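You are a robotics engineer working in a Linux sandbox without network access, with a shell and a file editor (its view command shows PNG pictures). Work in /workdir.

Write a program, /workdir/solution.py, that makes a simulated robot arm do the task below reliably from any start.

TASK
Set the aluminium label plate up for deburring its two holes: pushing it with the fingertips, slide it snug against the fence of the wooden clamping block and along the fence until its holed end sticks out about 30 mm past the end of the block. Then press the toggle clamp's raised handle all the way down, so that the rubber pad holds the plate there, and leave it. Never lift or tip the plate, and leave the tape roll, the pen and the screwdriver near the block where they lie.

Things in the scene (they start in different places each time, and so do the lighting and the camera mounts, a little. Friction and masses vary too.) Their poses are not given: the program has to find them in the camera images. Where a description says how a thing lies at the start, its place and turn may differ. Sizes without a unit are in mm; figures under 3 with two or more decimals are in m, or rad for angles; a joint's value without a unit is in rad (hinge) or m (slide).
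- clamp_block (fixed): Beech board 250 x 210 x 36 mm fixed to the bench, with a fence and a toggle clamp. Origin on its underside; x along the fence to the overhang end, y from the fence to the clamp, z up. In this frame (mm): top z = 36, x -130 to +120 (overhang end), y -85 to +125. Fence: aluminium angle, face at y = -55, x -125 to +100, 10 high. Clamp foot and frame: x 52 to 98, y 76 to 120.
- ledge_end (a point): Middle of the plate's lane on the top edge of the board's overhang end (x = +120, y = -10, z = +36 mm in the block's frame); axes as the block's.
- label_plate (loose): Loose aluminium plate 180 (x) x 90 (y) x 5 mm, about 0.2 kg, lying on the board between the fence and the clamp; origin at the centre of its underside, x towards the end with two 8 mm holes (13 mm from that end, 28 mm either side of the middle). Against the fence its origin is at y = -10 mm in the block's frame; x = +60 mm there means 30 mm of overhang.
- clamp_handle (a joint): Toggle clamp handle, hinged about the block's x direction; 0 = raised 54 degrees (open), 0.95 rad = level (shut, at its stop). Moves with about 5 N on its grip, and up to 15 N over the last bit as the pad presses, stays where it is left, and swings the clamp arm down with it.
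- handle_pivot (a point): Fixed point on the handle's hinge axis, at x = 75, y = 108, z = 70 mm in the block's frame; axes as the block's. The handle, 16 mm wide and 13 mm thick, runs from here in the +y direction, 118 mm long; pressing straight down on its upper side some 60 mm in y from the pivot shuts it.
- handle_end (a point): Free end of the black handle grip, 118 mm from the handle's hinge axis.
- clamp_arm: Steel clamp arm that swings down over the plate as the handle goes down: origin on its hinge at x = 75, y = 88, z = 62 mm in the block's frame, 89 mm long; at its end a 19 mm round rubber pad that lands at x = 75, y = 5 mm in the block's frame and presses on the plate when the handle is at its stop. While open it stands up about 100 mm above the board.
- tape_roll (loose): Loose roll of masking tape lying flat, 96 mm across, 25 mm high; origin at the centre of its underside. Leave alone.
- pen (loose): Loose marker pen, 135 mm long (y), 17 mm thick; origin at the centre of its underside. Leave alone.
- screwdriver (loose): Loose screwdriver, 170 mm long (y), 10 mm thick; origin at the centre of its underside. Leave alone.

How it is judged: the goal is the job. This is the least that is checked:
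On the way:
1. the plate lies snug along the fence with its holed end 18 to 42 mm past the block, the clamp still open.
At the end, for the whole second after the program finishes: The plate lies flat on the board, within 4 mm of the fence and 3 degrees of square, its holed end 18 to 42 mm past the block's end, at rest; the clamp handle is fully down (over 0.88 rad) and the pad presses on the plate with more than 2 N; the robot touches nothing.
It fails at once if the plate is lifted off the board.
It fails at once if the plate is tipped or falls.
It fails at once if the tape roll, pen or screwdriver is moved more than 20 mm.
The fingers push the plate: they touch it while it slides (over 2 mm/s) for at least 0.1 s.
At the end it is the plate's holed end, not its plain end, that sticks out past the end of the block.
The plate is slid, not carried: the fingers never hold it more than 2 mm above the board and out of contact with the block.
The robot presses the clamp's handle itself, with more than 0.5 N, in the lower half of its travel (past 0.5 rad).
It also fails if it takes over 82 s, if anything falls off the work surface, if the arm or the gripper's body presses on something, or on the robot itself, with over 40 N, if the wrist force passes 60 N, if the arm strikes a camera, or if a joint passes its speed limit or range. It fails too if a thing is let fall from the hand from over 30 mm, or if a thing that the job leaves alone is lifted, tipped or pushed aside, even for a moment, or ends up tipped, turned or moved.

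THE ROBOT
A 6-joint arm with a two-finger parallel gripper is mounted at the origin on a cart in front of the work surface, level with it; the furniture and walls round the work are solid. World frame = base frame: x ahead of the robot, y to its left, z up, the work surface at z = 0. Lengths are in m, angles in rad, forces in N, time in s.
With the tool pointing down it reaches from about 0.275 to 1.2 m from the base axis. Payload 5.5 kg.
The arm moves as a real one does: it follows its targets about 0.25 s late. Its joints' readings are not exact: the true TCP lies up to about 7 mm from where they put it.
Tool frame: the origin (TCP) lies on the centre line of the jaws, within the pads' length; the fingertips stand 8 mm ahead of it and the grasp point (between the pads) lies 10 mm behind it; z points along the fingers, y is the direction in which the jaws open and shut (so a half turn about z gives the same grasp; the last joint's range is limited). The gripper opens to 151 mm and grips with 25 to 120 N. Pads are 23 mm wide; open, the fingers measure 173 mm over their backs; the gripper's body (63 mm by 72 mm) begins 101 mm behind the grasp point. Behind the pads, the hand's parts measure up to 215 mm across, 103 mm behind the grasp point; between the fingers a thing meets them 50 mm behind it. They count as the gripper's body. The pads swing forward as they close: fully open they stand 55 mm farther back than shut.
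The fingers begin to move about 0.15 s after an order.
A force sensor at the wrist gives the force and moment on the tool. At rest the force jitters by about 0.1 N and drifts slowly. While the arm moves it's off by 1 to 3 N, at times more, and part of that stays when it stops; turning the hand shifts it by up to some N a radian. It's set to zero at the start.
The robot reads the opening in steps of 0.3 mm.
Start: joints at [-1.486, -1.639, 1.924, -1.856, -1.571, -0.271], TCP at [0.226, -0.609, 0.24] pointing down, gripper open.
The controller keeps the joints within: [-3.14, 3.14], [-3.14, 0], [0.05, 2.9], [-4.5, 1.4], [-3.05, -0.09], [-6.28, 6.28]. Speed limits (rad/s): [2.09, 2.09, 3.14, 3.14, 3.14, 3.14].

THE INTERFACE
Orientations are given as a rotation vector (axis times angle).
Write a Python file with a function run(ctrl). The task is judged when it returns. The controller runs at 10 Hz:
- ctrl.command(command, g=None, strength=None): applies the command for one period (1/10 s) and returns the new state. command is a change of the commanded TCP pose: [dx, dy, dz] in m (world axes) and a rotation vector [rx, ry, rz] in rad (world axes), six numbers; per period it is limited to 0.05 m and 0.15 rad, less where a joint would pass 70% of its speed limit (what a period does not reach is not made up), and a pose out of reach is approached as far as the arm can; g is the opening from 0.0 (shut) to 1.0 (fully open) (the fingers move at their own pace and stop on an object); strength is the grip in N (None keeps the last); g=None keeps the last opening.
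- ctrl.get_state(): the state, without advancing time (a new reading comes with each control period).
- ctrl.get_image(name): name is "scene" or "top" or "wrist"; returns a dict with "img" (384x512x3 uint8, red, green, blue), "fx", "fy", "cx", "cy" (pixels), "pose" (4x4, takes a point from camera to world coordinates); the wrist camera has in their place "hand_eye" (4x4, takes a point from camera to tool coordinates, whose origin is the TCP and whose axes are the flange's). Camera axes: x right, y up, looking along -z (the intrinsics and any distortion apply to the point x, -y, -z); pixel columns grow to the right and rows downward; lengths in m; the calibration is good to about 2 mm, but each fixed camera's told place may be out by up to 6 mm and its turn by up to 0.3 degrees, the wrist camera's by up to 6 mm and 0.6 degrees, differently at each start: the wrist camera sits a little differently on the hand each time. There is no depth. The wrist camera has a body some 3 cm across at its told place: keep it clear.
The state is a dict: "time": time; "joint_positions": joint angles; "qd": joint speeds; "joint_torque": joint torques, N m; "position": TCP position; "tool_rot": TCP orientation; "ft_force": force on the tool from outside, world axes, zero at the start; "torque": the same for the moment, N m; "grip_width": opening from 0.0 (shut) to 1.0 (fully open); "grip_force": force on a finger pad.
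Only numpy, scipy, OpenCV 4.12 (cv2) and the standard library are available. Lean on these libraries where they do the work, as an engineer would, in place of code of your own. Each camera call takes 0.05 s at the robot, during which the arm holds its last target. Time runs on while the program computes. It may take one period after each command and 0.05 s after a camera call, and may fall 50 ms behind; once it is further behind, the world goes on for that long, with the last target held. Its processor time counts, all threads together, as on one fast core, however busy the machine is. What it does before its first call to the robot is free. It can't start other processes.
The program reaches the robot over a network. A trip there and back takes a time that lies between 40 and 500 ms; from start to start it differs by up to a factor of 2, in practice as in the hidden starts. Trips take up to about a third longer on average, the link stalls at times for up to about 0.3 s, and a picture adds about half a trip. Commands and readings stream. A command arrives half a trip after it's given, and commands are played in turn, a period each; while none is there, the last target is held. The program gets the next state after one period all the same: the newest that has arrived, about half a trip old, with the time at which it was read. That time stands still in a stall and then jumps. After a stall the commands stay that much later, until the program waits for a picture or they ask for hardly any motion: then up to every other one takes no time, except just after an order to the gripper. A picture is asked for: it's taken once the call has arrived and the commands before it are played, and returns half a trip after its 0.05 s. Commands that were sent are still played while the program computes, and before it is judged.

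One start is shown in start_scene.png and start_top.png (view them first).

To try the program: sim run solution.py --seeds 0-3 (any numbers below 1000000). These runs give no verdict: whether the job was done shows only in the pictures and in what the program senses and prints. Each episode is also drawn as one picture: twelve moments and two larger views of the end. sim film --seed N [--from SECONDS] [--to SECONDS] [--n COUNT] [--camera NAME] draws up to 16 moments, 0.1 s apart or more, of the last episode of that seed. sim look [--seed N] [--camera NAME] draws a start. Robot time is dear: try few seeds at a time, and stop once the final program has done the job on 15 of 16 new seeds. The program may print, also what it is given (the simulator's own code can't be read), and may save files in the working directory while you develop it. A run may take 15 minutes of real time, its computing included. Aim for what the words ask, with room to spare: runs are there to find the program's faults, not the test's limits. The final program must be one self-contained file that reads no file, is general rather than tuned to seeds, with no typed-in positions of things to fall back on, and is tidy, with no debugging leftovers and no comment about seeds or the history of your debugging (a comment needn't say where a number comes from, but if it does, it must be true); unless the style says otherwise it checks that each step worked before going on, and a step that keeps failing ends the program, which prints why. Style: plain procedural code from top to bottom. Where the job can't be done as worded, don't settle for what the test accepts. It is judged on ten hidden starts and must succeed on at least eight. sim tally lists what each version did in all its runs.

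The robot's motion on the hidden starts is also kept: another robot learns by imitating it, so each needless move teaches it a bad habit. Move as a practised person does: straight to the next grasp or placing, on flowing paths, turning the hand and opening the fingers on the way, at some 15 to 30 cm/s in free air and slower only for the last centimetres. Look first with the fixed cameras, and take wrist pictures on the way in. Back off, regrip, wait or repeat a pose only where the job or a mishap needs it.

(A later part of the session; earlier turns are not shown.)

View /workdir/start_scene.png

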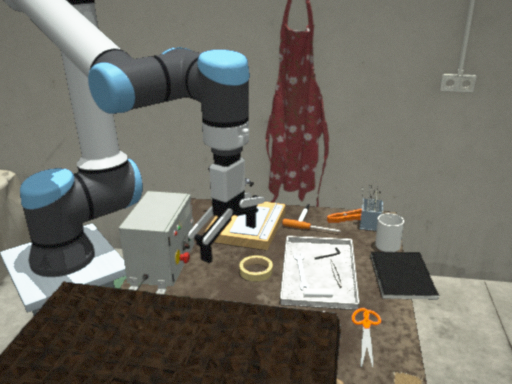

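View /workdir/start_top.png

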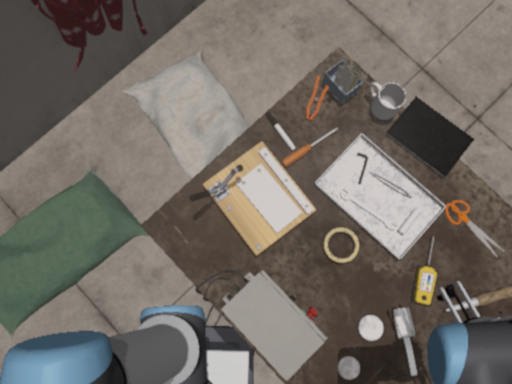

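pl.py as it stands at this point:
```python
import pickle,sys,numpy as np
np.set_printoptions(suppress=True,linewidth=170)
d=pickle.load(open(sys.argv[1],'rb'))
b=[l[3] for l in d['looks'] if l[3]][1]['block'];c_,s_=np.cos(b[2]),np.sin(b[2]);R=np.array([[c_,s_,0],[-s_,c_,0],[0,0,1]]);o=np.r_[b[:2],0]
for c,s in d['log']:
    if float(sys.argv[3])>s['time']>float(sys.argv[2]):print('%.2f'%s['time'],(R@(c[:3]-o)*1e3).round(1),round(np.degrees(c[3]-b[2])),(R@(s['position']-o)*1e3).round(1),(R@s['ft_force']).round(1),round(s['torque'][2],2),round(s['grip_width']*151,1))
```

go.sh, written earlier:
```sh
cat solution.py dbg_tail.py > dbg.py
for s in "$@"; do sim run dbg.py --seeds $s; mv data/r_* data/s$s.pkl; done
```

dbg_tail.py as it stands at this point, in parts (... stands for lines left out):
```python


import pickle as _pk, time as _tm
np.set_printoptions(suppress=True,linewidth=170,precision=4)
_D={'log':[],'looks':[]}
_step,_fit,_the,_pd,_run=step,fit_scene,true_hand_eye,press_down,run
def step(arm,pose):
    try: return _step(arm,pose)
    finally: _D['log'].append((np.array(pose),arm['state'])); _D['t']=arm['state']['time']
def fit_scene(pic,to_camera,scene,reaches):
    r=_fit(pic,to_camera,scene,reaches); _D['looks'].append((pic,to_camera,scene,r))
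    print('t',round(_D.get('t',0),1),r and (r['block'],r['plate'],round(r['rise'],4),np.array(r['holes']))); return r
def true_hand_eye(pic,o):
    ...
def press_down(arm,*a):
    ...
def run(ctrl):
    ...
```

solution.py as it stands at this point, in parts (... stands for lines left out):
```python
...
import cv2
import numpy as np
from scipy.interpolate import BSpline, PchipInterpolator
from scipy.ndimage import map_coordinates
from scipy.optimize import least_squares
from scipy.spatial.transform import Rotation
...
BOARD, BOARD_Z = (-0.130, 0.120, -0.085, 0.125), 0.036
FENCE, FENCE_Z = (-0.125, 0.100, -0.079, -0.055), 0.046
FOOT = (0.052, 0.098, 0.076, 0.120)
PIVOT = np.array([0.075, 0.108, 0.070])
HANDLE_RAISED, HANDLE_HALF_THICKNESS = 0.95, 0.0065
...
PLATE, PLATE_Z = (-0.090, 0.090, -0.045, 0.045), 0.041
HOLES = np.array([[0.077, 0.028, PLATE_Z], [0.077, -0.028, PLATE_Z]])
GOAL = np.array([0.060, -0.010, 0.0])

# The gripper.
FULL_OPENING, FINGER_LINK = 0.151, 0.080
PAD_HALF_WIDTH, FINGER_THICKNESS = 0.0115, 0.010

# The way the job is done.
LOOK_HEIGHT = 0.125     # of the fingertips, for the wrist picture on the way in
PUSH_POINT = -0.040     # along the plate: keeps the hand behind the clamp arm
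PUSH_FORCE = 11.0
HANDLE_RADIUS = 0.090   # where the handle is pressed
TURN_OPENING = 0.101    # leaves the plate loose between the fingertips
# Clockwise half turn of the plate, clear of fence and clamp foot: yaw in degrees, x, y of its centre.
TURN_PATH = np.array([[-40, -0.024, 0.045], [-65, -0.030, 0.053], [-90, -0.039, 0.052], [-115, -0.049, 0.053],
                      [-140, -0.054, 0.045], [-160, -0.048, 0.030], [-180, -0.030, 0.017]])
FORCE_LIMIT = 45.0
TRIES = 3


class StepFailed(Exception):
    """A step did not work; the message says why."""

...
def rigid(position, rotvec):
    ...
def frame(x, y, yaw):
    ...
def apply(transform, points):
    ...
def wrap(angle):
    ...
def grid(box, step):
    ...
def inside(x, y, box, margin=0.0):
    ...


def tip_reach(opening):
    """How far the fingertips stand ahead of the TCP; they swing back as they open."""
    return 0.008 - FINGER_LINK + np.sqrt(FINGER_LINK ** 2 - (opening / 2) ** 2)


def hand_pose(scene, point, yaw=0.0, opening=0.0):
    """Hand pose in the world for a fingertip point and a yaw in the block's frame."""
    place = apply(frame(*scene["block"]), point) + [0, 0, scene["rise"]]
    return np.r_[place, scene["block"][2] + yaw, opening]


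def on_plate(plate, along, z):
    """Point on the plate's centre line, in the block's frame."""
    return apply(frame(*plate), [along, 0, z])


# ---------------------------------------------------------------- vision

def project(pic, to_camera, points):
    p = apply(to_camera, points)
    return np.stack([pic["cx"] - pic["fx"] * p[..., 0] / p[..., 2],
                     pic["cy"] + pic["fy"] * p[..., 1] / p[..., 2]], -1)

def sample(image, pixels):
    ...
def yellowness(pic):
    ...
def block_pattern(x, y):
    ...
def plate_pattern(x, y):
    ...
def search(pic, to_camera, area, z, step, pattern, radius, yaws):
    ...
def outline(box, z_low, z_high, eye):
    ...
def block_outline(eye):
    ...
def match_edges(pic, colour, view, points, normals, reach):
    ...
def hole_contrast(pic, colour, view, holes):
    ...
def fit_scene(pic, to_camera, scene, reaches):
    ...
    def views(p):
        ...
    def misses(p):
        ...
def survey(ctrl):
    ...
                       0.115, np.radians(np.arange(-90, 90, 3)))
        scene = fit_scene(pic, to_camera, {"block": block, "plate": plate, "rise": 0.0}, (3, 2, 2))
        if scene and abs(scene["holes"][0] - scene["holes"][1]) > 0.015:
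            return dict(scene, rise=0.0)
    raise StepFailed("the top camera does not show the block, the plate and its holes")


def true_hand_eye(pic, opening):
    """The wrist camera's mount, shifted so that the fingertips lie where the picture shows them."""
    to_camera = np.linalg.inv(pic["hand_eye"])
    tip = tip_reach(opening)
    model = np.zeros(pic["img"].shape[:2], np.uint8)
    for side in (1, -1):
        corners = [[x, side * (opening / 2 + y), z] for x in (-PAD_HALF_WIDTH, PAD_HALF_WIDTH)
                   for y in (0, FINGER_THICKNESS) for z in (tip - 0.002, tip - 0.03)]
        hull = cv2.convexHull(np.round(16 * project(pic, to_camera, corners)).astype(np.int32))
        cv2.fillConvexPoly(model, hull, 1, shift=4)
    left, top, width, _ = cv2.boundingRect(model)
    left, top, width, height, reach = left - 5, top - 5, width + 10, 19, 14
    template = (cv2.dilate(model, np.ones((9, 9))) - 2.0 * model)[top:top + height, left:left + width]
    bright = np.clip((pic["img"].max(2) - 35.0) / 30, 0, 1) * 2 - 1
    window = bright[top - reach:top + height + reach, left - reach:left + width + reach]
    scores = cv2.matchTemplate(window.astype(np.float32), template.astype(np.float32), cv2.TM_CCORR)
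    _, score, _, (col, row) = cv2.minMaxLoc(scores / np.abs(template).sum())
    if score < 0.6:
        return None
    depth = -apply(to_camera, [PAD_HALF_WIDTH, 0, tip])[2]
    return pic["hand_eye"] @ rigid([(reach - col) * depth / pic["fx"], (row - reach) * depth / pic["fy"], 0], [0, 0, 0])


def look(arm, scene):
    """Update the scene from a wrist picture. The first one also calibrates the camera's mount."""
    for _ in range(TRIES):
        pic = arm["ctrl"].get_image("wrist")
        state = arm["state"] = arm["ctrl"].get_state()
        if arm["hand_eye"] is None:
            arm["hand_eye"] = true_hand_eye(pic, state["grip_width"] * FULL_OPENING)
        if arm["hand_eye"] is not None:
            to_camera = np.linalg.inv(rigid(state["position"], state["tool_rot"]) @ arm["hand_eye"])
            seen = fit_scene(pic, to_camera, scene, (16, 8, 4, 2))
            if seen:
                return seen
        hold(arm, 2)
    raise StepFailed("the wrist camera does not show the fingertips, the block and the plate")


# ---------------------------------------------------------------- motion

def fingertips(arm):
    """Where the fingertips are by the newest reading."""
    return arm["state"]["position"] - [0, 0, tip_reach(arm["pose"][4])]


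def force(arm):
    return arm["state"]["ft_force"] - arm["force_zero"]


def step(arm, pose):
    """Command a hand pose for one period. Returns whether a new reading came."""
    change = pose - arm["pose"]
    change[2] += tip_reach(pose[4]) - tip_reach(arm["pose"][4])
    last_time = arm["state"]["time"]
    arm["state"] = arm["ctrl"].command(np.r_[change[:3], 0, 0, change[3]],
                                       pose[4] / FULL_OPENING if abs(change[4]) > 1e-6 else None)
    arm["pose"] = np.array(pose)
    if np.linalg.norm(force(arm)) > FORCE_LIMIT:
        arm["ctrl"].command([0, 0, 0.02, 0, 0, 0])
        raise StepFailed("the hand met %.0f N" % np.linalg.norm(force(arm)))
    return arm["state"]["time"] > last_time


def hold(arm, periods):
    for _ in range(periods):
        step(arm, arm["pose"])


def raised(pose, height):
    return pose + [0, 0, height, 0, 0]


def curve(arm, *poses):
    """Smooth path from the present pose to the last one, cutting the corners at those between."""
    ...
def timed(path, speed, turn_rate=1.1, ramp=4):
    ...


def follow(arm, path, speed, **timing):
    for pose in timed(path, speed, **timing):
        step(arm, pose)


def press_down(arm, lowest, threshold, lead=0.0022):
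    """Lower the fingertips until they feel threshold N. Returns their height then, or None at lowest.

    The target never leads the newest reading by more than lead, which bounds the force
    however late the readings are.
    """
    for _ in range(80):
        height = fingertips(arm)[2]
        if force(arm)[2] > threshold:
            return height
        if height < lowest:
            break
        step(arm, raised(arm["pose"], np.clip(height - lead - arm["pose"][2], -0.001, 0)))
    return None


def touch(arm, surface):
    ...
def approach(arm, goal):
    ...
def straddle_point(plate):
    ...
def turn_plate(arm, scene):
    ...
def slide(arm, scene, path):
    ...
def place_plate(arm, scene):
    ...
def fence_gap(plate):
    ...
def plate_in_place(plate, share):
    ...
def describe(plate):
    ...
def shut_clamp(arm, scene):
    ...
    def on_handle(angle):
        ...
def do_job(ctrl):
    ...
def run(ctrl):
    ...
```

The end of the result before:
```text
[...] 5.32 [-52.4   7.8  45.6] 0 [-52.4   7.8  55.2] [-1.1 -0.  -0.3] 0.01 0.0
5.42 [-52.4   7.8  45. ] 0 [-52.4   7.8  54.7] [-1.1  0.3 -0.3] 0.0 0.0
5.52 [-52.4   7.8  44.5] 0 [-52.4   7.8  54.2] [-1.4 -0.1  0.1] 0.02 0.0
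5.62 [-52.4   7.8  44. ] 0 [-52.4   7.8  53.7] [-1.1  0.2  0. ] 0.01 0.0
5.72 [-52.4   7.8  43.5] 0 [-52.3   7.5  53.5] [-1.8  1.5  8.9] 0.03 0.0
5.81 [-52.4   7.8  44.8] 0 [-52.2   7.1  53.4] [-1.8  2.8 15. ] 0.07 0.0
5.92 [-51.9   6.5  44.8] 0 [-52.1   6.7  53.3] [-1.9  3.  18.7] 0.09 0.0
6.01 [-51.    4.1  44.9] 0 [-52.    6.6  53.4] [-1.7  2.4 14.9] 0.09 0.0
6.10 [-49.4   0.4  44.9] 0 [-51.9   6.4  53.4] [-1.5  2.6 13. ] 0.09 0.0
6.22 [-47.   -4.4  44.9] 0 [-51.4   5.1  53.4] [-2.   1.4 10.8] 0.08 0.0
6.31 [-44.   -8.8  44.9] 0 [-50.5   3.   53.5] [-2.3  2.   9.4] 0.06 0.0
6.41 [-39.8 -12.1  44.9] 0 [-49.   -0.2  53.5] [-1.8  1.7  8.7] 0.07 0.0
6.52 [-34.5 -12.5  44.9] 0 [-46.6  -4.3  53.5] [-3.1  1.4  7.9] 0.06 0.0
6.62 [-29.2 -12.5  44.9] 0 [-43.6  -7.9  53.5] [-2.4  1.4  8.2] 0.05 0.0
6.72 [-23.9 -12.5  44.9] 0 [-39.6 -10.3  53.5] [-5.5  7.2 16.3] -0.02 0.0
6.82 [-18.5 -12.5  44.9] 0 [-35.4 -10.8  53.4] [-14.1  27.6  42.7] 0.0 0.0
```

```bash
cd /workdir; python3 - <<'E'
s=open('solution.py').read()
def sub(a,b,new):
    global s
    i=s.index(a);j=s.index(b,i);s=s[:i]+new+s[j:]
sub('# The way the job is done.','# Clockwise half','''# The way the job is done.
LOOK_HEIGHT = 0.100     # of the fingertips, for the wrist picture on the way in
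WIDE = 0.101            # opening that leaves the plate loose between the fingertips
SKIM = 0.002            # height of the fingertips above the board while they push
STANDOFF = 0.006        # between the fingertips and the plate's edge as they come down
PUSH_OFFSET = 0.020     # pushing the plate's end off centre keeps its far end on the fence
HANDLE_RADIUS = 0.090   # where the handle is pressed
''')
s=s.replace('FORCE_LIMIT = 45.0','FORCE_LIMIT = 50.0')
sub('def hand_pose','def on_plate','''def hand_pose(scene, point, yaw, opening=0.0):
    """Hand pose in the world for a fingertip point and a yaw in the block's frame."""
    place = apply(frame(*scene["block"]), point) + [0, 0, scene["rise"]]
    return np.r_[place, scene["block"][2] + yaw, opening]


''')
sub('def on_plate','# ---------------------------------------------------------------- vision','''def on_plate(plate, x, y, z):
    """A point of the plate's frame in the block's."""
    return apply(frame(*plate), [x, y, z])


def middle(plate):
    """Where along the plate to work on it: its middle, unless that is close to the clamp."""
    return min(0.0, -0.005 - plate[0])


def fence_gap(plate):
    """Widest gap between the fence's face and the plate's edge."""
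    return max(on_plate(plate, x, PLATE[2], 0)[1] for x in PLATE[:2]) - FENCE[3]


def describe(plate):
    return "overhang %.1f mm, gap to the fence %.1f mm, %.1f degrees off square" % (
        1000 * (plate[0] + PLATE[1] - BOARD[1]), 1000 * fence_gap(plate), np.degrees(plate[2]))


''')
sub('def true_hand_eye','def look','''def true_hand_eye(pic, opening):
    """The wrist camera's mount, shifted so that the open fingertips lie where the picture shows them."""
    to_camera = np.linalg.inv(pic["hand_eye"])
    tip = tip_reach(opening)
    bright = pic["img"].max(2).astype(np.float32) / 255

    # Roughly, by the black silhouette of both tips.
    model = np.zeros(bright.shape, np.uint8)
    for side in (1, -1):
        corners = [[x, side * (opening / 2 + y), z] for x in (-PAD_HALF_WIDTH, PAD_HALF_WIDTH)
                   for y in (0, FINGER_THICKNESS) for z in (tip - 0.002, tip - 0.03)]
        hull = cv2.convexHull(np.round(16 * project(pic, to_camera, corners)).astype(np.int32))
        cv2.fillConvexPoly(model, hull, 1, shift=4)
    left, top, width, _ = cv2.boundingRect(model)
    left, top, width, height, reach = left - 5, top - 5, width + 10, 19, 14
    template = (cv2.dilate(model, np.ones((9, 9))) - 2.0 * model)[top:top + height, left:left + width]
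    window = np.clip((bright[top - reach:top + height + reach, left - reach:left + width + reach] - 0.2) / 0.06, -1, 1)
    scores = cv2.matchTemplate(window, template.astype(np.float32), cv2.TM_CCORR)
    _, score, _, (col, row) = cv2.minMaxLoc(scores / np.abs(template).sum())
    depth = -apply(to_camera, [PAD_HALF_WIDTH, 0, tip])[2]
    shift = np.array([(col - reach) * depth / pic["fx"], (reach - row) * depth / pic["fy"], 0])

    # Finely, by the tips' inner and front edges; their spacing gives the depth.
    points, normals = [], []
    for side in (1, -1):
        points += [[x, side * opening / 2, tip] for x in np.linspace(-0.006, 0.006, 15)]
        points += [[PAD_HALF_WIDTH, side * (opening / 2 + y), tip - 0.002] for y in np.linspace(0.004, 0.007, 4)]
        normals += [[0, side, 0]] * 15 + [[-1, 0, 0]] * 4
    points, pixels, across = match_edges(pic, bright, rigid(shift, [0, 0, 0]) @ to_camera,
                                         np.array(points), np.array(normals), 3)
    if score < 0.5 or len(points) < 30:
        return None
    fit = least_squares(lambda t: ((project(pic, rigid(t, [0, 0, 0]) @ to_camera, points) - pixels) * across).sum(1),
                        shift, x_scale=0.001, loss="soft_l1", f_scale=0.5)
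    return pic["hand_eye"] @ rigid(-fit.x, [0, 0, 0])


''')
sub('def look','# ---------------------------------------------------------------- motion','''def look(arm, scene):
    """Update the scene from a wrist picture. The first one also calibrates the camera's mount."""
    for _ in range(TRIES):
        settle(arm, 0.004)
        pic = arm["ctrl"].get_image("wrist")
        state = arm["state"] = arm["ctrl"].get_state()
        if arm["hand_eye"] is None:
            arm["hand_eye"] = true_hand_eye(pic, state["grip_width"] * FULL_OPENING)
        if arm["hand_eye"] is not None:
            to_camera = np.linalg.inv(rigid(state["position"], state["tool_rot"]) @ arm["hand_eye"])
            seen = fit_scene(pic, to_camera, scene, (16, 8, 4, 2))
            if seen:
                return dict(seen, rise=scene["rise"], felt=True) if scene.get("felt") else seen
    raise StepFailed("the wrist camera does not show the fingertips, the block and the plate")


''')
sub('def force(','def step','')
s=s.replace('''    if np.linalg.norm(force(arm)) > FORCE_LIMIT:
        arm["ctrl"].command([0, 0, 0.02, 0, 0, 0])
        raise StepFailed("the hand met %.0f N" % np.linalg.norm(force(arm)))
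''','''    load = np.linalg.norm(arm["state"]["ft_force"])
    if load > FORCE_LIMIT:
        arm["ctrl"].command([0, 0, 0.02, 0, 0, 0])
        raise StepFailed("the hand met %.0f N" % load)
''')
sub('def hold','def raised','''def settle(arm, tolerance):
    """Let the arm catch up with its target."""
    for _ in range(15):
        if np.linalg.norm(fingertips(arm) - arm["pose"][:3]) < tolerance:
            break
        step(arm, arm["pose"])


''')
sub('def press_down','def run','''def creep(arm, stride, threshold, distance):
    """Advance a stride per reading until the force passes threshold. Returns the fingertips' place then.

    The arm is stiff and its readings are late, so the strides are small and none is made
    on a stale reading. Returns None if nothing is met within distance.
    """
    fresh = True
    while distance > 0:
        if np.linalg.norm(arm["state"]["ft_force"] - arm["force_zero"]) > threshold:
            return fingertips(arm)
        distance -= fresh * np.linalg.norm(stride)
        fresh = step(arm, arm["pose"] + fresh * np.r_[stride, 0, 0])
    return None


def zero_force(arm):
    """Take the present reading as no load, as far as sensor drift can explain it."""
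    arm["force_zero"] = np.clip(arm["state"]["ft_force"], -2.5, 2.5)


def feel_surface(arm, scene, surface):
    """Creep down to a hand pose on a surface. Returns the scene with the block's height as felt."""
    settle(arm, 0.002)
    zero_force(arm)
    contact = creep(arm, [0, 0, -0.0003], 3.0, 0.010)
    if contact is None or abs(contact[2] - surface[2]) > 0.004:
        raise StepFailed("the fingertips did not feel the surface where it was seen")
    return dict(scene, rise=scene["rise"] + contact[2] - surface[2], felt=True)


def come_down(arm, scene, spot):
    """Bring the fingertips to skim the board at a hand pose on it, feeling for it the first time."""
    height = arm["pose"][2] - spot[2]
    stop = SKIM if scene.get("felt") else 0.003
    follow(arm, curve(arm, raised(spot, max(0.7 * height, 0.015)), raised(spot, 0.012), raised(spot, stop)), 0.15)
    if not scene.get("felt"):
        felt = feel_surface(arm, scene, spot)
        step(arm, raised(spot, felt["rise"] - scene["rise"] + SKIM))
        step(arm, arm["pose"])
        scene = felt
    settle(arm, 0.001)
    return scene


# ---------------------------------------------------------------- the job

def approach(arm, scene, hand_yaw):
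    """Travel high over the clutter, come down above the plate and look at it."""
    plate = scene["plate"]
    goal = hand_pose(scene, on_plate(plate, middle(plate), 0, LOOK_HEIGHT), hand_yaw, WIDE)
    on_the_way = arm["pose"] + (goal - arm["pose"]) * [0.3, 0.3, 0, 0.3, 1]
    follow(arm, curve(arm, on_the_way, raised(goal, 0.19), goal), 0.28)
    return look(arm, scene)


def turn_plate(arm, scene):
    """Give the plate a half turn on the board with a fingertip pushing on either long edge."""
    plate = scene["plate"]
    along = middle(plate)
    scene = come_down(arm, scene, hand_pose(scene, on_plate(plate, along, 0, BOARD_Z), plate[2] - np.pi, WIDE))

    # The hand turns ahead of the plate by the play between the pads and the plate's edges.
    play = np.arccos(PLATE[3] / np.hypot(WIDE / 2, PAD_HALF_WIDTH)) - np.arctan2(PAD_HALF_WIDTH, WIDE / 2)
    ahead = TURN_PATH[np.radians(TURN_PATH[:, 0]) < plate[2] - 0.15]
    centre = PchipInterpolator(-np.r_[plate[2], np.radians(ahead[:, 0])], np.vstack([plate[:2], ahead[:, 1:]]))
    path = [hand_pose(scene, on_plate([*centre(-yaw), yaw], along, 0, BOARD_Z + SKIM), yaw - np.pi - play, WIDE)
            for yaw in np.linspace(plate[2], -np.pi, 100)]
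    follow(arm, np.array([arm["pose"], *path]), 0.06, turn_rate=0.8)

    # Turn back out of the play before rising, and shut the fingers once they are above the plate.
    plate = np.r_[TURN_PATH[-1, 1:], 0]
    free = arm["pose"] + [0, 0, 0, play / 2, 0]
    over = hand_pose(scene, on_plate(plate, 0, PLATE[3], 0.075), -2 * np.pi)
    follow(arm, curve(arm, free, raised(free, 0.012), raised(free, 0.04), over), 0.15, turn_rate=0.5)
    return look(arm, dict(scene, plate=plate))


def push_to_fence(arm, scene, hand_yaw):
    """Push on the plate's long edge until it is felt against the fence."""
    plate = scene["plate"]
    along = middle(plate)
    start = on_plate(plate, along, PLATE[3] + FINGER_THICKNESS + STANDOFF, BOARD_Z)
    scene = come_down(arm, scene, hand_pose(scene, start, hand_yaw))
    snug = [start[0], GOAL[1] + PLATE[3] + FINGER_THICKNESS + 0.001, BOARD_Z + SKIM]
    follow(arm, curve(arm, hand_pose(scene, snug, hand_yaw)), 0.05, ramp=3)
    settle(arm, 0.002)
    zero_force(arm)
    towards = np.r_[apply(frame(0, 0, scene["block"][2]), [0, -1, 0]), 0, 0]
    if creep(arm, 0.0004 * towards[:3], 2.5, 0.010) is None:
        raise StepFailed("the fence was not felt behind the plate")
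    step(arm, arm["pose"] - 0.004 * towards)
    return look(arm, dict(scene, plate=np.array([plate[0], GOAL[1], 0])))


def push_along_fence(arm, scene, hand_yaw):
    """Hop round to the plate's plain end and push it along the fence to the overhang."""
    plate = scene["plate"]
    start = hand_pose(scene, on_plate(plate, PLATE[0] - PAD_HALF_WIDTH - STANDOFF, PUSH_OFFSET, BOARD_Z + SKIM), hand_yaw)
    follow(arm, curve(arm, raised(arm["pose"], 0.02), raised(start, 0.02), start), 0.15, ramp=3)
    settle(arm, 0.002)
    # Edging towards the fence on the way keeps the plain end on it.
    end = on_plate(GOAL, PLATE[0] - PAD_HALF_WIDTH, PUSH_OFFSET - 0.003, BOARD_Z + SKIM)
    follow(arm, curve(arm, hand_pose(scene, end, hand_yaw)), 0.07)
    settle(arm, 0.002)
    return look(arm, dict(scene, plate=GOAL))


def shut_clamp(arm, scene, hand_yaw):
    """Leave the plate, swing the handle down to its stop and let go."""
    def on_handle(angle):
        """Pose with the fingertips' outer edge on the handle's upper side."""
        c, s = np.cos(angle), np.sin(angle)
        offset = [0, HANDLE_RADIUS * c - HANDLE_HALF_THICKNESS * s - FINGER_THICKNESS,
                  HANDLE_RADIUS * s + HANDLE_HALF_THICKNESS * c]
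        return hand_pose(scene, PIVOT + offset, hand_yaw)

    top, level = on_handle(HANDLE_RAISED), on_handle(0)
    off_plate = arm["pose"] + np.r_[apply(frame(0, 0, scene["block"][2]), [-0.01, 0, 0.015]), 0, 0]
    beside_arm = hand_pose(scene, [-0.02, 0.05, 0.18], hand_yaw)
    follow(arm, curve(arm, off_plate, beside_arm, raised(top, 0.045), raised(top, 0.008)), 0.22)
    arc = [on_handle(angle) for angle in np.linspace(HANDLE_RAISED, 0.02, 30)]
    follow(arm, np.array([arm["pose"], *arc]), 0.08, ramp=3)
    settle(arm, 0.004)

    # Drawing in towards the shoulder lets the wrist give, which softens the meeting with the stop.
    shoulder = arm["state"]["joint_positions"][0]
    contact = creep(arm, -0.0004 * np.array([np.cos(shoulder), np.sin(shoulder), 1]), 24.0, 0.015)
    follow(arm, curve(arm, raised(arm["pose"], 0.05)), 0.15, ramp=2)
    if contact is None:
        raise StepFailed("the handle's stop was not felt")
    if contact[2] - level[2] > 0.005:
        raise StepFailed("the handle stuck %.0f mm above its stop" % (1000 * (contact[2] - level[2])))


def do_job(ctrl):
    state = ctrl.get_state()
    tool_x = Rotation.from_rotvec(state["tool_rot"]).apply([1, 0, 0])
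    opening = state["grip_width"] * FULL_OPENING
    pose = np.r_[state["position"] - [0, 0, tip_reach(opening)], np.arctan2(tool_x[1], tool_x[0]), opening]
    arm = {"ctrl": ctrl, "state": state, "pose": pose, "force_zero": np.zeros(3), "hand_eye": None}

    scene = survey(ctrl)
    if scene["holes"][0] > scene["holes"][1]:
        hand_yaw = 0.0
        scene = approach(arm, scene, hand_yaw)
    else:
        # Start with the hand half a turn round, so that the camera faces the overhang end afterwards.
        hand_yaw = -2 * np.pi
        scene = turn_plate(arm, approach(arm, scene, scene["plate"][2] - np.pi))
    if scene["holes"][0] < 0.03:
        raise StepFailed("the plate's holed end does not face the overhang end")

    scene = push_to_fence(arm, scene, hand_yaw)
    print("at the fence:", describe(scene["plate"]))
    scene = push_along_fence(arm, scene, hand_yaw)
    print("plate set:", describe(scene["plate"]))
    shut_clamp(arm, scene, hand_yaw)
    print("plate clamped:", describe(look(arm, scene)["plate"]))


''')
open('solution.py','w').write(s)
t=open('dbg_tail.py').read()
t=t.replace('true_hand_eye,press_down','true_hand_eye,creep')
i=t.index('def press_down');j=t.index('def run')
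t=t[:i]+'''def creep(arm,*a):
    t=_D['t'];p=arm['pose'][:3].copy();r=_pd(arm,*a); print('creep',round(t,1),round(_D['t'],1),'contact-start',None if r is None else ((r-p)*1e3).round(1),arm['state']['ft_force'].round(1)); return r
'''+t[j:]
open('dbg_tail.py','w').write(t)
E
cat > t7.py <<'E'
from solution import *
import pickle
for f in ('c2','v2','v3'):
    for im,st in pickle.load(open(f'data/{f}.pkl','rb'))['w']:
        if st['grip_width']>.1:
            r=true_hand_eye(im,st['grip_width']*.151);print(f,None if r is None else ((r-im['hand_eye'])[:3,3]*1e3).round(2))
E
python3 t7.py; bash go.sh 0; python3 pl.py data/s0.pkl 2.5 99
```

```text
c2 [ 3.15 -1.08  2.45]
c2 [ 3.19 -1.12  2.24]
c2 [ 3.39 -1.12  2.12]
c2 [ 3.34 -1.11  2.22]
c2 [ 3.37 -1.11  2.17]
c2 [ 3.2  -1.01  2.76]
v2 [ 3.46 -1.14  1.15]
v2 [ 3.71 -1.11  1.31]
v3 [ 2.11  1.05 -4.18]
v3 [ 1.98 -1.62 -3.79]
seed 0: ran (19.05 s, 0.13 s of it while the program computed)
  peaks (forces smoothed over 0.04 s; joint_speed as a share of its limit): {'wrist_N': 29.0, 'joint_speed': 0.24}
  printed:
    t 0 (array([ 0.5599, -0.1989,  0.552 ]), array([-0.0125,  0.0087,  0.0357]), np.float64(0.0098), array([0.0473, 0.0007], dtype=float32))
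    he [ 2.5984 -1.0768  3.1689]
    t 3.3 (array([ 0.5597, -0.2018,  0.5573]), array([-0.0127,  0.0091,  0.0313]), np.float64(0.0026), array([0.1605, 0.001 ], dtype=float32))
    creep 5.2 6.0 contact-start [ 0.1 -0.1 -1.3] [-3.6  0.8  7.4]
    creep 7.3 7.8 contact-start [ 0.3 -0.5 -0. ] [-1.5  2.   1.4]
    t 7.9 (array([ 0.5597, -0.2018,  0.5563]), array([-0.0136, -0.01  , -0.002 ]), np.float64(0.0025), array([0.1546, 0.    ], dtype=float32))
    at the fence: overhang -43.6 mm, gap to the fence 0.2 mm, -0.1 degrees off square
    t 11.6 (array([ 0.5601, -0.2021,  0.557 ]), array([ 0.0587, -0.0097, -0.0023]), np.float64(0.0023), array([0.    , 0.0002], dtype=float32))
    plate set: overhang 28.7 mm, gap to the fence 0.5 mm, -0.1 degrees off square
    creep 15.2 16.6 contact-start [-0.8  0.3 -1.6] [ 7.6 -2.3 24.3]
    t 17.5 (array([ 0.5595, -0.2013,  0.5572]), array([ 0.0606, -0.0101,  0.0001]), np.float64(0.0027), array([ 0.04  , -0.0001], dtype=float32))
    plate clamped: overhang 30.6 mm, gap to the fence -0.1 mm, 0.0 degrees off square
seed 0 drawn, picture: /workdir/pics/film_6_0.png
1 run
2.51 [-13.   10.2 141.6] -1 [-46.8  -4.5 214.7] [-1.9 -0.  -0.7] 0.01 101.1
2.62 [-11.2  10.8 120.8] 0 [-32.7   0.8 189.9] [-0.5  0.2  0.1] 0.01 101.1
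2.72 [-10.7  11.  106.9] 0 [-23.4   4.3 165. ] [ 1.3  1.7 -2. ] 0.01 101.1
2.80 [-10.7  11.  100. ] 0 [-18.2   6.6 145.1] [ 0.5 -0.4 -2.3] 0.01 101.1
2.92 [-10.7  11.  100. ] 0 [-14.    8.7 121.5] [ 0.6 -0.5 -1.4] 0.01 101.1
3.02 [-10.7  11.  100. ] 0 [-12.3   9.9 107. ] [-2.2 -0.9 -0.3] 0.01 101.1
3.12 [-10.7  11.  100. ] 0 [-11.5  10.5  98.5] [-0.3 -0.1 -1.3] 0.01 101.1
3.21 [-10.7  11.  100. ] 0 [-11.1  10.8  94.3] [-1.3 -0.3 -0.6] 0.01 101.1
3.32 [-10.7  11.  100. ] 0 [-10.9  10.9  91.9] [-1.  -0.5 -0.2] 0.01 101.1
3.65 [-10.8  13.1  99.3] 0 [-10.7  11.   90.2] [-1.2  0.4 -0.1] 0.01 101.1
3.74 [-11.1  17.3  98. ] 0 [-10.7  11.1  90.2] [-1.3  0.1 -0.1] 0.01 101.1
3.85 [-11.5  23.5  95.9] 0 [-10.7  12.2  90.5] [-1.  -0.3 -0. ] 0.01 97.5
3.95 [-12.1  31.9  92.9] 0 [-10.9  14.6  91.2] [-0.9  0.1 -0.4] 0.01 90.5
4.05 [-12.6  40.2  89.6] 0 [-11.2  18.8  92.2] [-0.7 -0.2 -0.2] 0.01 80.5
4.15 [-13.2  48.5  85.9] 0 [-11.5  24.6  93. ] [-0.8 -0.8 -0.5] 0.01 69.3
4.25 [-13.8  56.8  81.4] 0 [-12.   31.4  93.2] [-0.9 -1.1  0.4] 0.01 56.4
4.35 [-14.3  65.2  75.3] 0 [-12.5  39.   92.6] [-1.3 -0.7 -1.1] 0.01 42.2
4.45 [-14.6  70.   63. ] 0 [-13.   47.   90.9] [-0.2  0.  -0.7] 0.01 27.9
4.55 [-14.6  70.   52.3] 0 [-13.5  54.8  87.3] [ 0.2  0.5 -0. ] 0.01 13.7
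4.64 [-14.6  70.   45.2] 0 [-13.9  60.9  81.1] [-0.4  0.2  0. ] 0.01 1.1
4.75 [-14.6  70.   41.6] 0 [-14.2  65.6  71.9] [-1.8 -0.2  0.3] 0.01 0.0
4.85 [-14.6  70.   41.6] 0 [-14.4  67.8  63.9] [-1.1 -0.5 -0.8] 0.01 -0.0
4.95 [-14.6  70.   41.6] 0 [-14.6  69.   57.4] [-0.6  0.3 -0.8] 0.01 0.0
5.05 [-14.6  70.   41.6] 0 [-14.6  69.6  53.5] [-1.  -0.1 -0.5] 0.01 -0.0
5.15 [-14.6  70.   41.6] 0 [-14.6  69.9  51.5] [-1.7  0.2 -0.6] 0.02 0.0
5.25 [-14.6  70.   41.3] 0 [-14.7  70.   50.5] [-1.5 -0.4  0.1] 0.01 0.0
5.35 [-14.6  70.   41. ] 0 [-14.7  70.   50. ] [-0.9  0.1  0.3] 0.02 0.0
5.45 [-14.6  70.   40.7] 0 [-14.7  70.   49.7] [-1.2 -0.   0.2] 0.01 0.0
5.55 [-14.6  70.   40.4] 0 [-14.6  70.   49.5] [-1.  -0.1  0.3] 0.01 0.0
5.64 [-14.6  70.   40.1] 0 [-14.6  70.   49.1] [-1.2  0.1 -0. ] 0.02 0.0
5.75 [-14.6  70.   39.8] 0 [-14.6  70.   48.8] [-1.  -0.3  0. ] 0.01 0.0
5.85 [-14.6  70.   39.5] 0 [-14.6  70.   48.6] [-1.  -0.1 -0.1] 0.01 0.0
5.95 [-14.6  70.   39.2] 0 [-14.6  69.9  48.4] [-2.7  2.5  7.4] 0.01 0.0
6.05 [-14.6  70.   42.4] 0 [-14.6  69.8  48.3] [-5.4  7.2 17.1] 0.01 0.0
6.15 [-14.6  70.   42.4] 0 [-14.6  69.8  48.3] [-5.1  7.2 15.5] 0.01 0.0
6.25 [-14.6  70.   42.4] 0 [-14.6  70.   48.7] [-1.1 -0.  -0.2] 0.0 0.0
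6.35 [-14.6  70.   42.4] 0 [-14.6  70.   49.4] [-0.8  0.1  0. ] 0.01 0.0
6.45 [-14.6  68.4  42.4] 0 [-14.6  70.   49.9] [-0.7  0.1 -0.1] 0.01 0.0
6.54 [-14.6  65.2  42.4] 0 [-14.7  70.   50.1] [-1.   0.1 -0.1] 0.01 0.0
6.65 [-14.6  60.4  42.4] 0 [-14.7  69.3  50.3] [-0.6  0.1 -0.2] 0.01 0.0
6.73 [-14.6  55.6  42.4] 0 [-14.6  68.   50.3] [-0.9  0.4 -0.1] -0.0 -0.0
6.84 [-14.6  50.8  42.4] 0 [-14.6  65.   50.4] [-0.8  0.2 -0.1] 0.01 0.0
6.95 [-14.6  47.6  42.4] 0 [-14.6  61.   50.3] [-1.1  0.7  0.3] 0.01 -0.0
7.05 [-14.6  46.   42.4] 0 [-14.6  56.7  50.4] [-1.2 -0.1  0.1] 0.01 -0.0
7.14 [-14.6  46.   42.4] 0 [-14.6  53.1  50.4] [-0.8  0.9  0.8] 0.01 -0.0
7.25 [-14.6  46.   42.4] 0 [-14.6  49.8  50.4] [-0.6  0.5 -0.7] 0.0 -0.0
7.34 [-14.6  46.   42.4] 0 [-14.6  48.   50.4] [-0.6 -0.3 -0.1] 0.01 -0.0
7.45 [-14.6  45.6  42.4] 0 [-14.6  46.9  50.4] [-0.7  0.3 -0.1] 0.01 -0.0
7.54 [-14.6  45.2  42.4] 0 [-14.6  46.4  50.4] [-0.3  0.5 -0.1] 0.01 -0.0
7.65 [-14.6  44.8  42.4] 0 [-14.7  46.1  50.3] [-0.5  0.4 -0. ] 0.0 -0.0
7.75 [-14.6  44.4  42.4] 0 [-14.6  45.7  50.4] [-0.4  0.7 -0.2] 0.0 -0.0
7.84 [-14.6  44.   42.4] 0 [-14.6  45.5  50.3] [-0.2  2.4  1.4] -0.0 -0.0
7.93 [-14.6  48.   42.4] 0 [-14.6  45.3  50.2] [-0.2  5.   3.3] -0.01 -0.0
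8.22 [-15.5  47.7  47. ] 0 [-14.6  46.5  50.4] [-0.7  0.2  0.1] 0.0 -0.0
8.32 [-21.4  45.6  54.1] 0 [-14.8  47.3  50.8] [-1.1 -0.4 -0. ] 0.01 -0.0
8.43 [-34.1  41.1  59.2] 0 [-15.7  47.3  53. ] [-0.8  0.1 -0.2] 0.01 0.0
8.53 [-47.5  36.4  61.4] 0 [-19.1  46.2  57.2] [ 0.2  1.1 -0.8] 0.01 0.0
8.62 [-61.1  31.6  62.3] 0 [-26.3  43.6  61.7] [-1.1 -1.  -0.9] 0.01 -0.0
8.72 [-74.6  26.8  62.3] 0 [-35.3  40.3  65.2] [-0.4 -0.2  1.2] 0.0 0.0
8.82 [-88.2  22.   61.4] 0 [-47.6  35.9  67.8] [-0.4  0.6 -1.5] 0.01 0.0
8.93 [-101.6   17.2   59.2] 0 [-60.2  31.4  69. ] [-1.5  0.3  0.8] 0.01 -0.0
9.03 [-114.3   12.7   54.1] 0 [-73.2  26.7  69.3] [-1.3 -0.2  1. ] 0.02 -0.0
9.12 [-120.2   10.6   47. ] 0 [-86.4  22.   68.2] [-0.7 -0.3  1.1] 0.01 0.0
9.22 [-121.1   10.3   42.4] 0 [-97.9  17.9  65.7] [-2.3 -0.7 -0.6] 0.01 0.0
9.32 [-121.1   10.3   42.4] 0 [-108.6   14.2   60.9] [-0.9 -0.3 -0. ] 0.01 0.0
9.41 [-121.1   10.3   42.4] 0 [-113.9   12.6   57. ] [-1.9  0.1  0.5] 0.01 0.0
9.53 [-121.1   10.3   42.4] 0 [-118.    11.3   53.4] [-0.9 -0.1 -0.8] 0.01 0.0
9.62 [-121.1   10.3   42.4] 0 [-119.6   10.8   51.8] [-0.6 -0.3  0.1] 0.01 0.0
9.72 [-121.1   10.3   42.4] 0 [-120.4   10.5   51.1] [-1.3 -0.2 -0.4] 0.02 -0.0
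9.82 [-119.4   10.3   42.4] 0 [-120.8   10.4   50.7] [-0.9 -0.4 -0.1] 0.01 -0.0
9.92 [-116.1   10.1   42.4] 0 [-120.9   10.4   50.5] [-1.1 -0.2  0.1] 0.01 0.0
10.03 [-111.1    9.9   42.4] 0 [-120.6   10.3   50.4] [-1.3  0.1 -0.4] 0.01 0.0
10.12 [-104.5    9.6   42.4] 0 [-119.4   10.2   50.4] [-0.8  0.2 -0.2] 0.01 0.0
10.22 [-97.8   9.4  42.4] 0 [-117.2   10.1   50.4] [-1.6  0.4 -0.1] 0.01 0.0
10.32 [-91.2   9.1  42.4] 0 [-113.1   10.    50.4] [-1.2 -0.2  0.1] 0.01 -0.0
10.42 [-84.6   8.8  42.4] 0 [-108.4    9.8   50.4] [-1.3  0.7  0.3] 0.01 -0.0
10.52 [-78.    8.5  42.4] 0 [-102.5    9.5   50.4] [-1.5  0.2 -0.1] 0.02 -0.0
10.62 [-71.3   8.2  42.4] 0 [-95.7   9.2  50.4] [-1.1 -0.5  0.2] 0.01 -0.0
10.72 [-64.7   8.   42.4] 0 [-89.3   8.9  50.4] [-1.1 -0.2  0.4] 0.01 -0.0
10.82 [-58.1   7.7  42.4] 0 [-82.7   8.6  50.4] [-2.1 -0.4 -0.1] 0.02 -0.0
10.92 [-51.4   7.4  42.4] 0 [-76.7   8.4  50.4] [-0.9 -0.4 -0.4] 0.01 -0.0
11.02 [-46.4   7.2  42.4] 0 [-70.1   8.1  50.4] [-1.2 -0.2 -0. ] 0.02 -0.0
11.12 [-43.1   7.1  42.4] 0 [-62.9   7.8  50.4] [-2.1  0.3 -0.2] 0.01 -0.0
11.22 [-41.5   7.   42.4] 0 [-57.1   7.6  50.4] [-1.6  1.3 -1.3] 0.0 -0.0
11.32 [-41.5   7.   42.4] 0 [-51.2   7.3  50.4] [-2.1  0.4 -0.3] 0.02 -0.0
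11.43 [-41.5   7.   42.4] 0 [-47.1   7.2  50.4] [-1.3 -0.3 -1.2] 0.01 -0.0
11.52 [-41.5   7.   42.4] 0 [-44.5   7.1  50.4] [-1.2  0.3 -0.6] 0.01 -0.0
11.62 [-41.5   7.   42.4] 0 [-43.    7.1  50.3] [-1.4  0.5  0. ] 0.01 -0.0
11.94 [-43.6   7.4  47. ] 0 [-41.6   7.   50.3] [-0.9  0.3 -0.1] 0.02 -0.0
12.04 [-45.2   9.2  57.1] 0 [-41.8   7.1  50.7] [-0.7 -0.1 -0.8] 0.0 -0.0
12.14 [-44.8  13.1  72.2] 0 [-42.6   7.4  53. ] [-0.4 -0.5 -1.2] 0.01 0.0
12.24 [-42.   18.9  91.9] 0 [-43.6   8.4  58.7] [-0.6  0.4 -1.1] 0.01 0.0
12.33 [-37.9  25.1 111.3] 0 [-44.   10.4  67.6] [-0.7  0.2 -0.3] 0.02 0.0
12.44 [-33.   31.7 130.3] 0 [-43.   14.1  82.8] [-1.6  1.  -0. ] 0.01 0.0
12.53 [-26.1  40.  148.1] 0 [-41.   17.9  96.6] [-0.7  1.5 -0.5] 0.01 0.0
12.63 [-17.1  50.3 163.5] 0 [-37.1  23.8 115.9] [-1.6  0.9  0.5] 0.01 -0.0
12.74 [ -5.8  62.6 175.9] 0 [-31.4  31.2 135.2] [-1.8 -0.4  0.8] 0.01 0.0
12.83 [  7.3  76.2 184.4] 0 [-25.   39.  150.7] [-2.2  0.4  1. ] 0.01 0.0
12.94 [ 21.4  90.6 189.3] 0 [-15.4  49.9 166.9] [-1.5 -0.8  0.3] 0.0 0.0
13.03 [ 36.  105.3 191.1] 0 [ -5.5  60.7 177.9] [-1.3 -1.   1. ] 0.0 0.0
13.12 [ 50.7 119.9 190.3] 0 [  5.5  72.4 186.3] [-1.6  0.1  1.7] 0.01 0.0
13.24 [ 64.7 134.  184.7] 0 [ 20.6  88.  193.1] [-1.2  0.3 -0.5] 0.01 0.0
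13.34 [ 72.7 142.  174.3] 0 [ 34.3 101.9 195.6] [-0.6 -0.6  0.7] 0.01 0.0
13.44 [ 75.  144.3 164.5] 0 [ 47.9 115.5 194.6] [-0.6  1.9  1.5] 0.01 0.0
13.54 [ 75.3 144.6 159.3] 0 [ 59.2 127.1 189.7] [ 0.3  2.  -0.1] 0.01 -0.0
13.62 [ 75.3 144.6 156.8] 0 [ 65.7 134.  183.7] [-1.   0.9 -1.1] 0.0 -0.0
13.73 [ 75.3 144.6 151.7] 0 [ 70.8 139.6 176.2] [-0.5  0.8 -0.4] 0.0 -0.0
13.84 [ 75.3 150.6 147.3] 0 [ 73.2 142.3 170.4] [-1.4  0.2  0.2] 0.0 0.0
13.94 [ 75.3 156.6 142.5] 0 [ 74.4 143.8 165.6] [-1.7  0.3 -0.1] 0.01 0.0
14.04 [ 75.3 162.2 137.2] 0 [ 74.9 146.6 160.9] [-0.6  0.4  0. ] 0.01 0.0
14.12 [ 75.3 167.3 131.5] 0 [ 75.2 149.8 157.3] [-1.5 -0.8  5.2] 0.01 -0.0
14.23 [ 75.3 171.9 125.4] 0 [ 75.5 155.  152.2] [-1.7 -0.2  4.9] 0.02 -0.0
14.34 [ 75.3 175.9 118.9] 0 [ 75.6 160.5 146.4] [-1.2 -0.1  5.4] 0.01 -0.0
14.43 [ 75.3 179.4 112.1] 0 [ 75.6 165.1 141.3] [-1.   0.6  4.4] 0.0 0.0
14.53 [ 75.3 182.4 105. ] 0 [ 75.7 169.3 135.8] [-0.4  1.   5.8] 0.01 0.0
14.64 [ 75.3 184.6  97.7] 0 [ 75.7 174.2 128.3] [-0.5  1.   4.6] 0.01 0.0
14.74 [ 75.3 186.3  90.2] 0 [ 75.7 177.8 121.6] [-0.4  1.9  4.8] 0.0 0.0
14.84 [ 75.3 187.1  85.2] 0 [ 75.8 180.9 114.6] [0.1 3.1 4.2] -0.0 0.0
14.93 [ 75.3 187.3  82.7] 0 [ 75.8 183.1 108.1] [0.9 2.3 3.9] -0.02 0.0
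15.04 [ 75.3 187.3  82.7] 0 [ 75.7 185.  101.2] [0.9 1.8 3.6] -0.02 0.0
15.14 [ 75.3 187.3  82.7] 0 [ 75.8 186.   96.6] [1.3 1.  3.1] -0.02 0.0
15.24 [ 75.3 187.3  82.7] 0 [ 75.8 186.5  93.9] [ 2.5 -0.5  3. ] -0.02 -0.0
15.34 [ 75.1 187.7  82.3] 0 [ 75.8 186.7  92.5] [ 1.7 -1.1  2.9] -0.02 -0.0
15.43 [ 74.8 188.   81.9] 0 [ 75.8 186.7  91.8] [ 1.9 -1.5  3. ] -0.02 -0.0
15.53 [ 74.6 188.3  81.5] 0 [ 75.7 186.9  91.4] [ 1.2 -1.6  2.9] -0.02 -0.0
15.63 [ 74.3 188.6  81.1] 0 [ 75.5 187.1  90.9] [ 1.5 -2.3  3. ] -0.02 -0.0
15.74 [ 74.1 188.9  80.7] 0 [ 75.3 187.4  90.5] [ 1.7 -2.4  3.2] -0.02 -0.0
15.84 [ 73.8 189.2  80.3] 0 [ 75.1 187.6  90.2] [ 1.9 -2.5  4.3] -0.02 -0.0
15.94 [ 73.6 189.5  79.9] 0 [ 75.1 187.7  90. ] [ 2.3 -2.8  6.7] -0.01 -0.0
16.04 [ 73.3 189.9  79.5] 0 [ 75.  187.7  89.9] [ 2.7 -3.5  9.2] -0.03 -0.0
16.13 [ 73.1 190.2  79.1] 0 [ 75.  187.8  89.8] [ 3.1 -3.7 11.4] -0.02 -0.0
16.24 [ 72.8 190.5  78.7] 0 [ 74.9 187.8  89.6] [ 3.5 -4.3 14.1] -0.02 0.0
16.34 [ 72.6 190.8  78.3] 0 [ 74.9 187.9  89.5] [ 3.9 -4.9 16.6] -0.02 0.0
16.40 [ 72.3 191.1  77.9] 0 [ 74.9 187.9  89.4] [ 3.8 -5.  18.2] -0.03 0.0
16.53 [ 72.1 191.4  77.5] 0 [ 74.8 188.   89.2] [ 4.7 -5.5 21.6] -0.03 0.0
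16.64 [ 71.8 191.7  77.1] 0 [ 74.8 188.1  89.1] [ 5.2 -5.9 24.3] -0.03 0.0
16.74 [ 71.8 191.7  83.3] 0 [ 74.7 188.1  89. ] [ 5.6 -6.4 26.9] -0.02 0.0
16.83 [ 71.8 191.7  95.8] 0 [ 74.7 188.2  89. ] [ 8.3 -9.4 20.8] -0.01 0.0
16.94 [ 71.8 191.7 108.3] 0 [ 73.4 189.6  90. ] [ 0.8 -3.3  2.1] -0.02 -0.0
17.03 [ 71.8 191.7 120.8] 0 [ 71.9 191.5  93.6] [-1.4  0.3  0.2] -0.0 -0.0
17.14 [ 71.8 191.7 127.1] 0 [ 71.9 191.6 103.1] [-0.1  0.6  0. ] -0.0 -0.0
17.23 [ 71.8 191.7 127.1] 0 [ 72.  191.5 112.8] [-0.9 -0.7 -0.1] 0.01 0.0
17.33 [ 71.8 191.7 127.1] 0 [ 72.1 191.4 122.3] [-0.8 -0.1 -0. ] 0.01 0.0
17.44 [ 71.8 191.7 127.1] 0 [ 72.1 191.4 129. ] [-1.4 -0.4 -0.6] 0.01 0.0
17.54 [ 71.8 191.7 127.1] 0 [ 72.  191.6 132.1] [-1.   0.1 -0.8] 0.01 0.0
```

View /workdir/pics/film_6_0.png

```bash
cd /workdir; cat > ov.py <<'E'
from solution import *
import pickle,sys
out=[]
for f in sys.argv[1:]:
  d=pickle.load(open(f'data/s{f}.pkl','rb'))
  for pic,W,sc,r in d['looks'][1:]:
    o=cv2.resize(pic['img'][...,::-1],None,fx=1.3,fy=1.3)
    if r:
      V=W@frame(*r['block'])@rigid([0,0,r['rise']],[0,0,0])
      for v,pts in((V,block_outline(np.linalg.inv(V)[:3,3])[0]),(V@frame(*r['plate']),outline(PLATE,PLATE_Z,PLATE_Z,np.zeros(3))[0])):
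        for u in project(pic,v,pts): cv2.circle(o,tuple((u*1.3+.15).round().astype(int)),1,(0,0,255),-1)
    cv2.putText(o,f,(5,25),0,1,(0,255,255));out.append(o)
while len(out)%3: out.append(out[0]*0)
cv2.imwrite('m.png',np.vstack([np.hstack(out[k:k+3]) for k in range(0,len(out),3)]))
E
python3 ov.py 0
```

View /workdir/m.png

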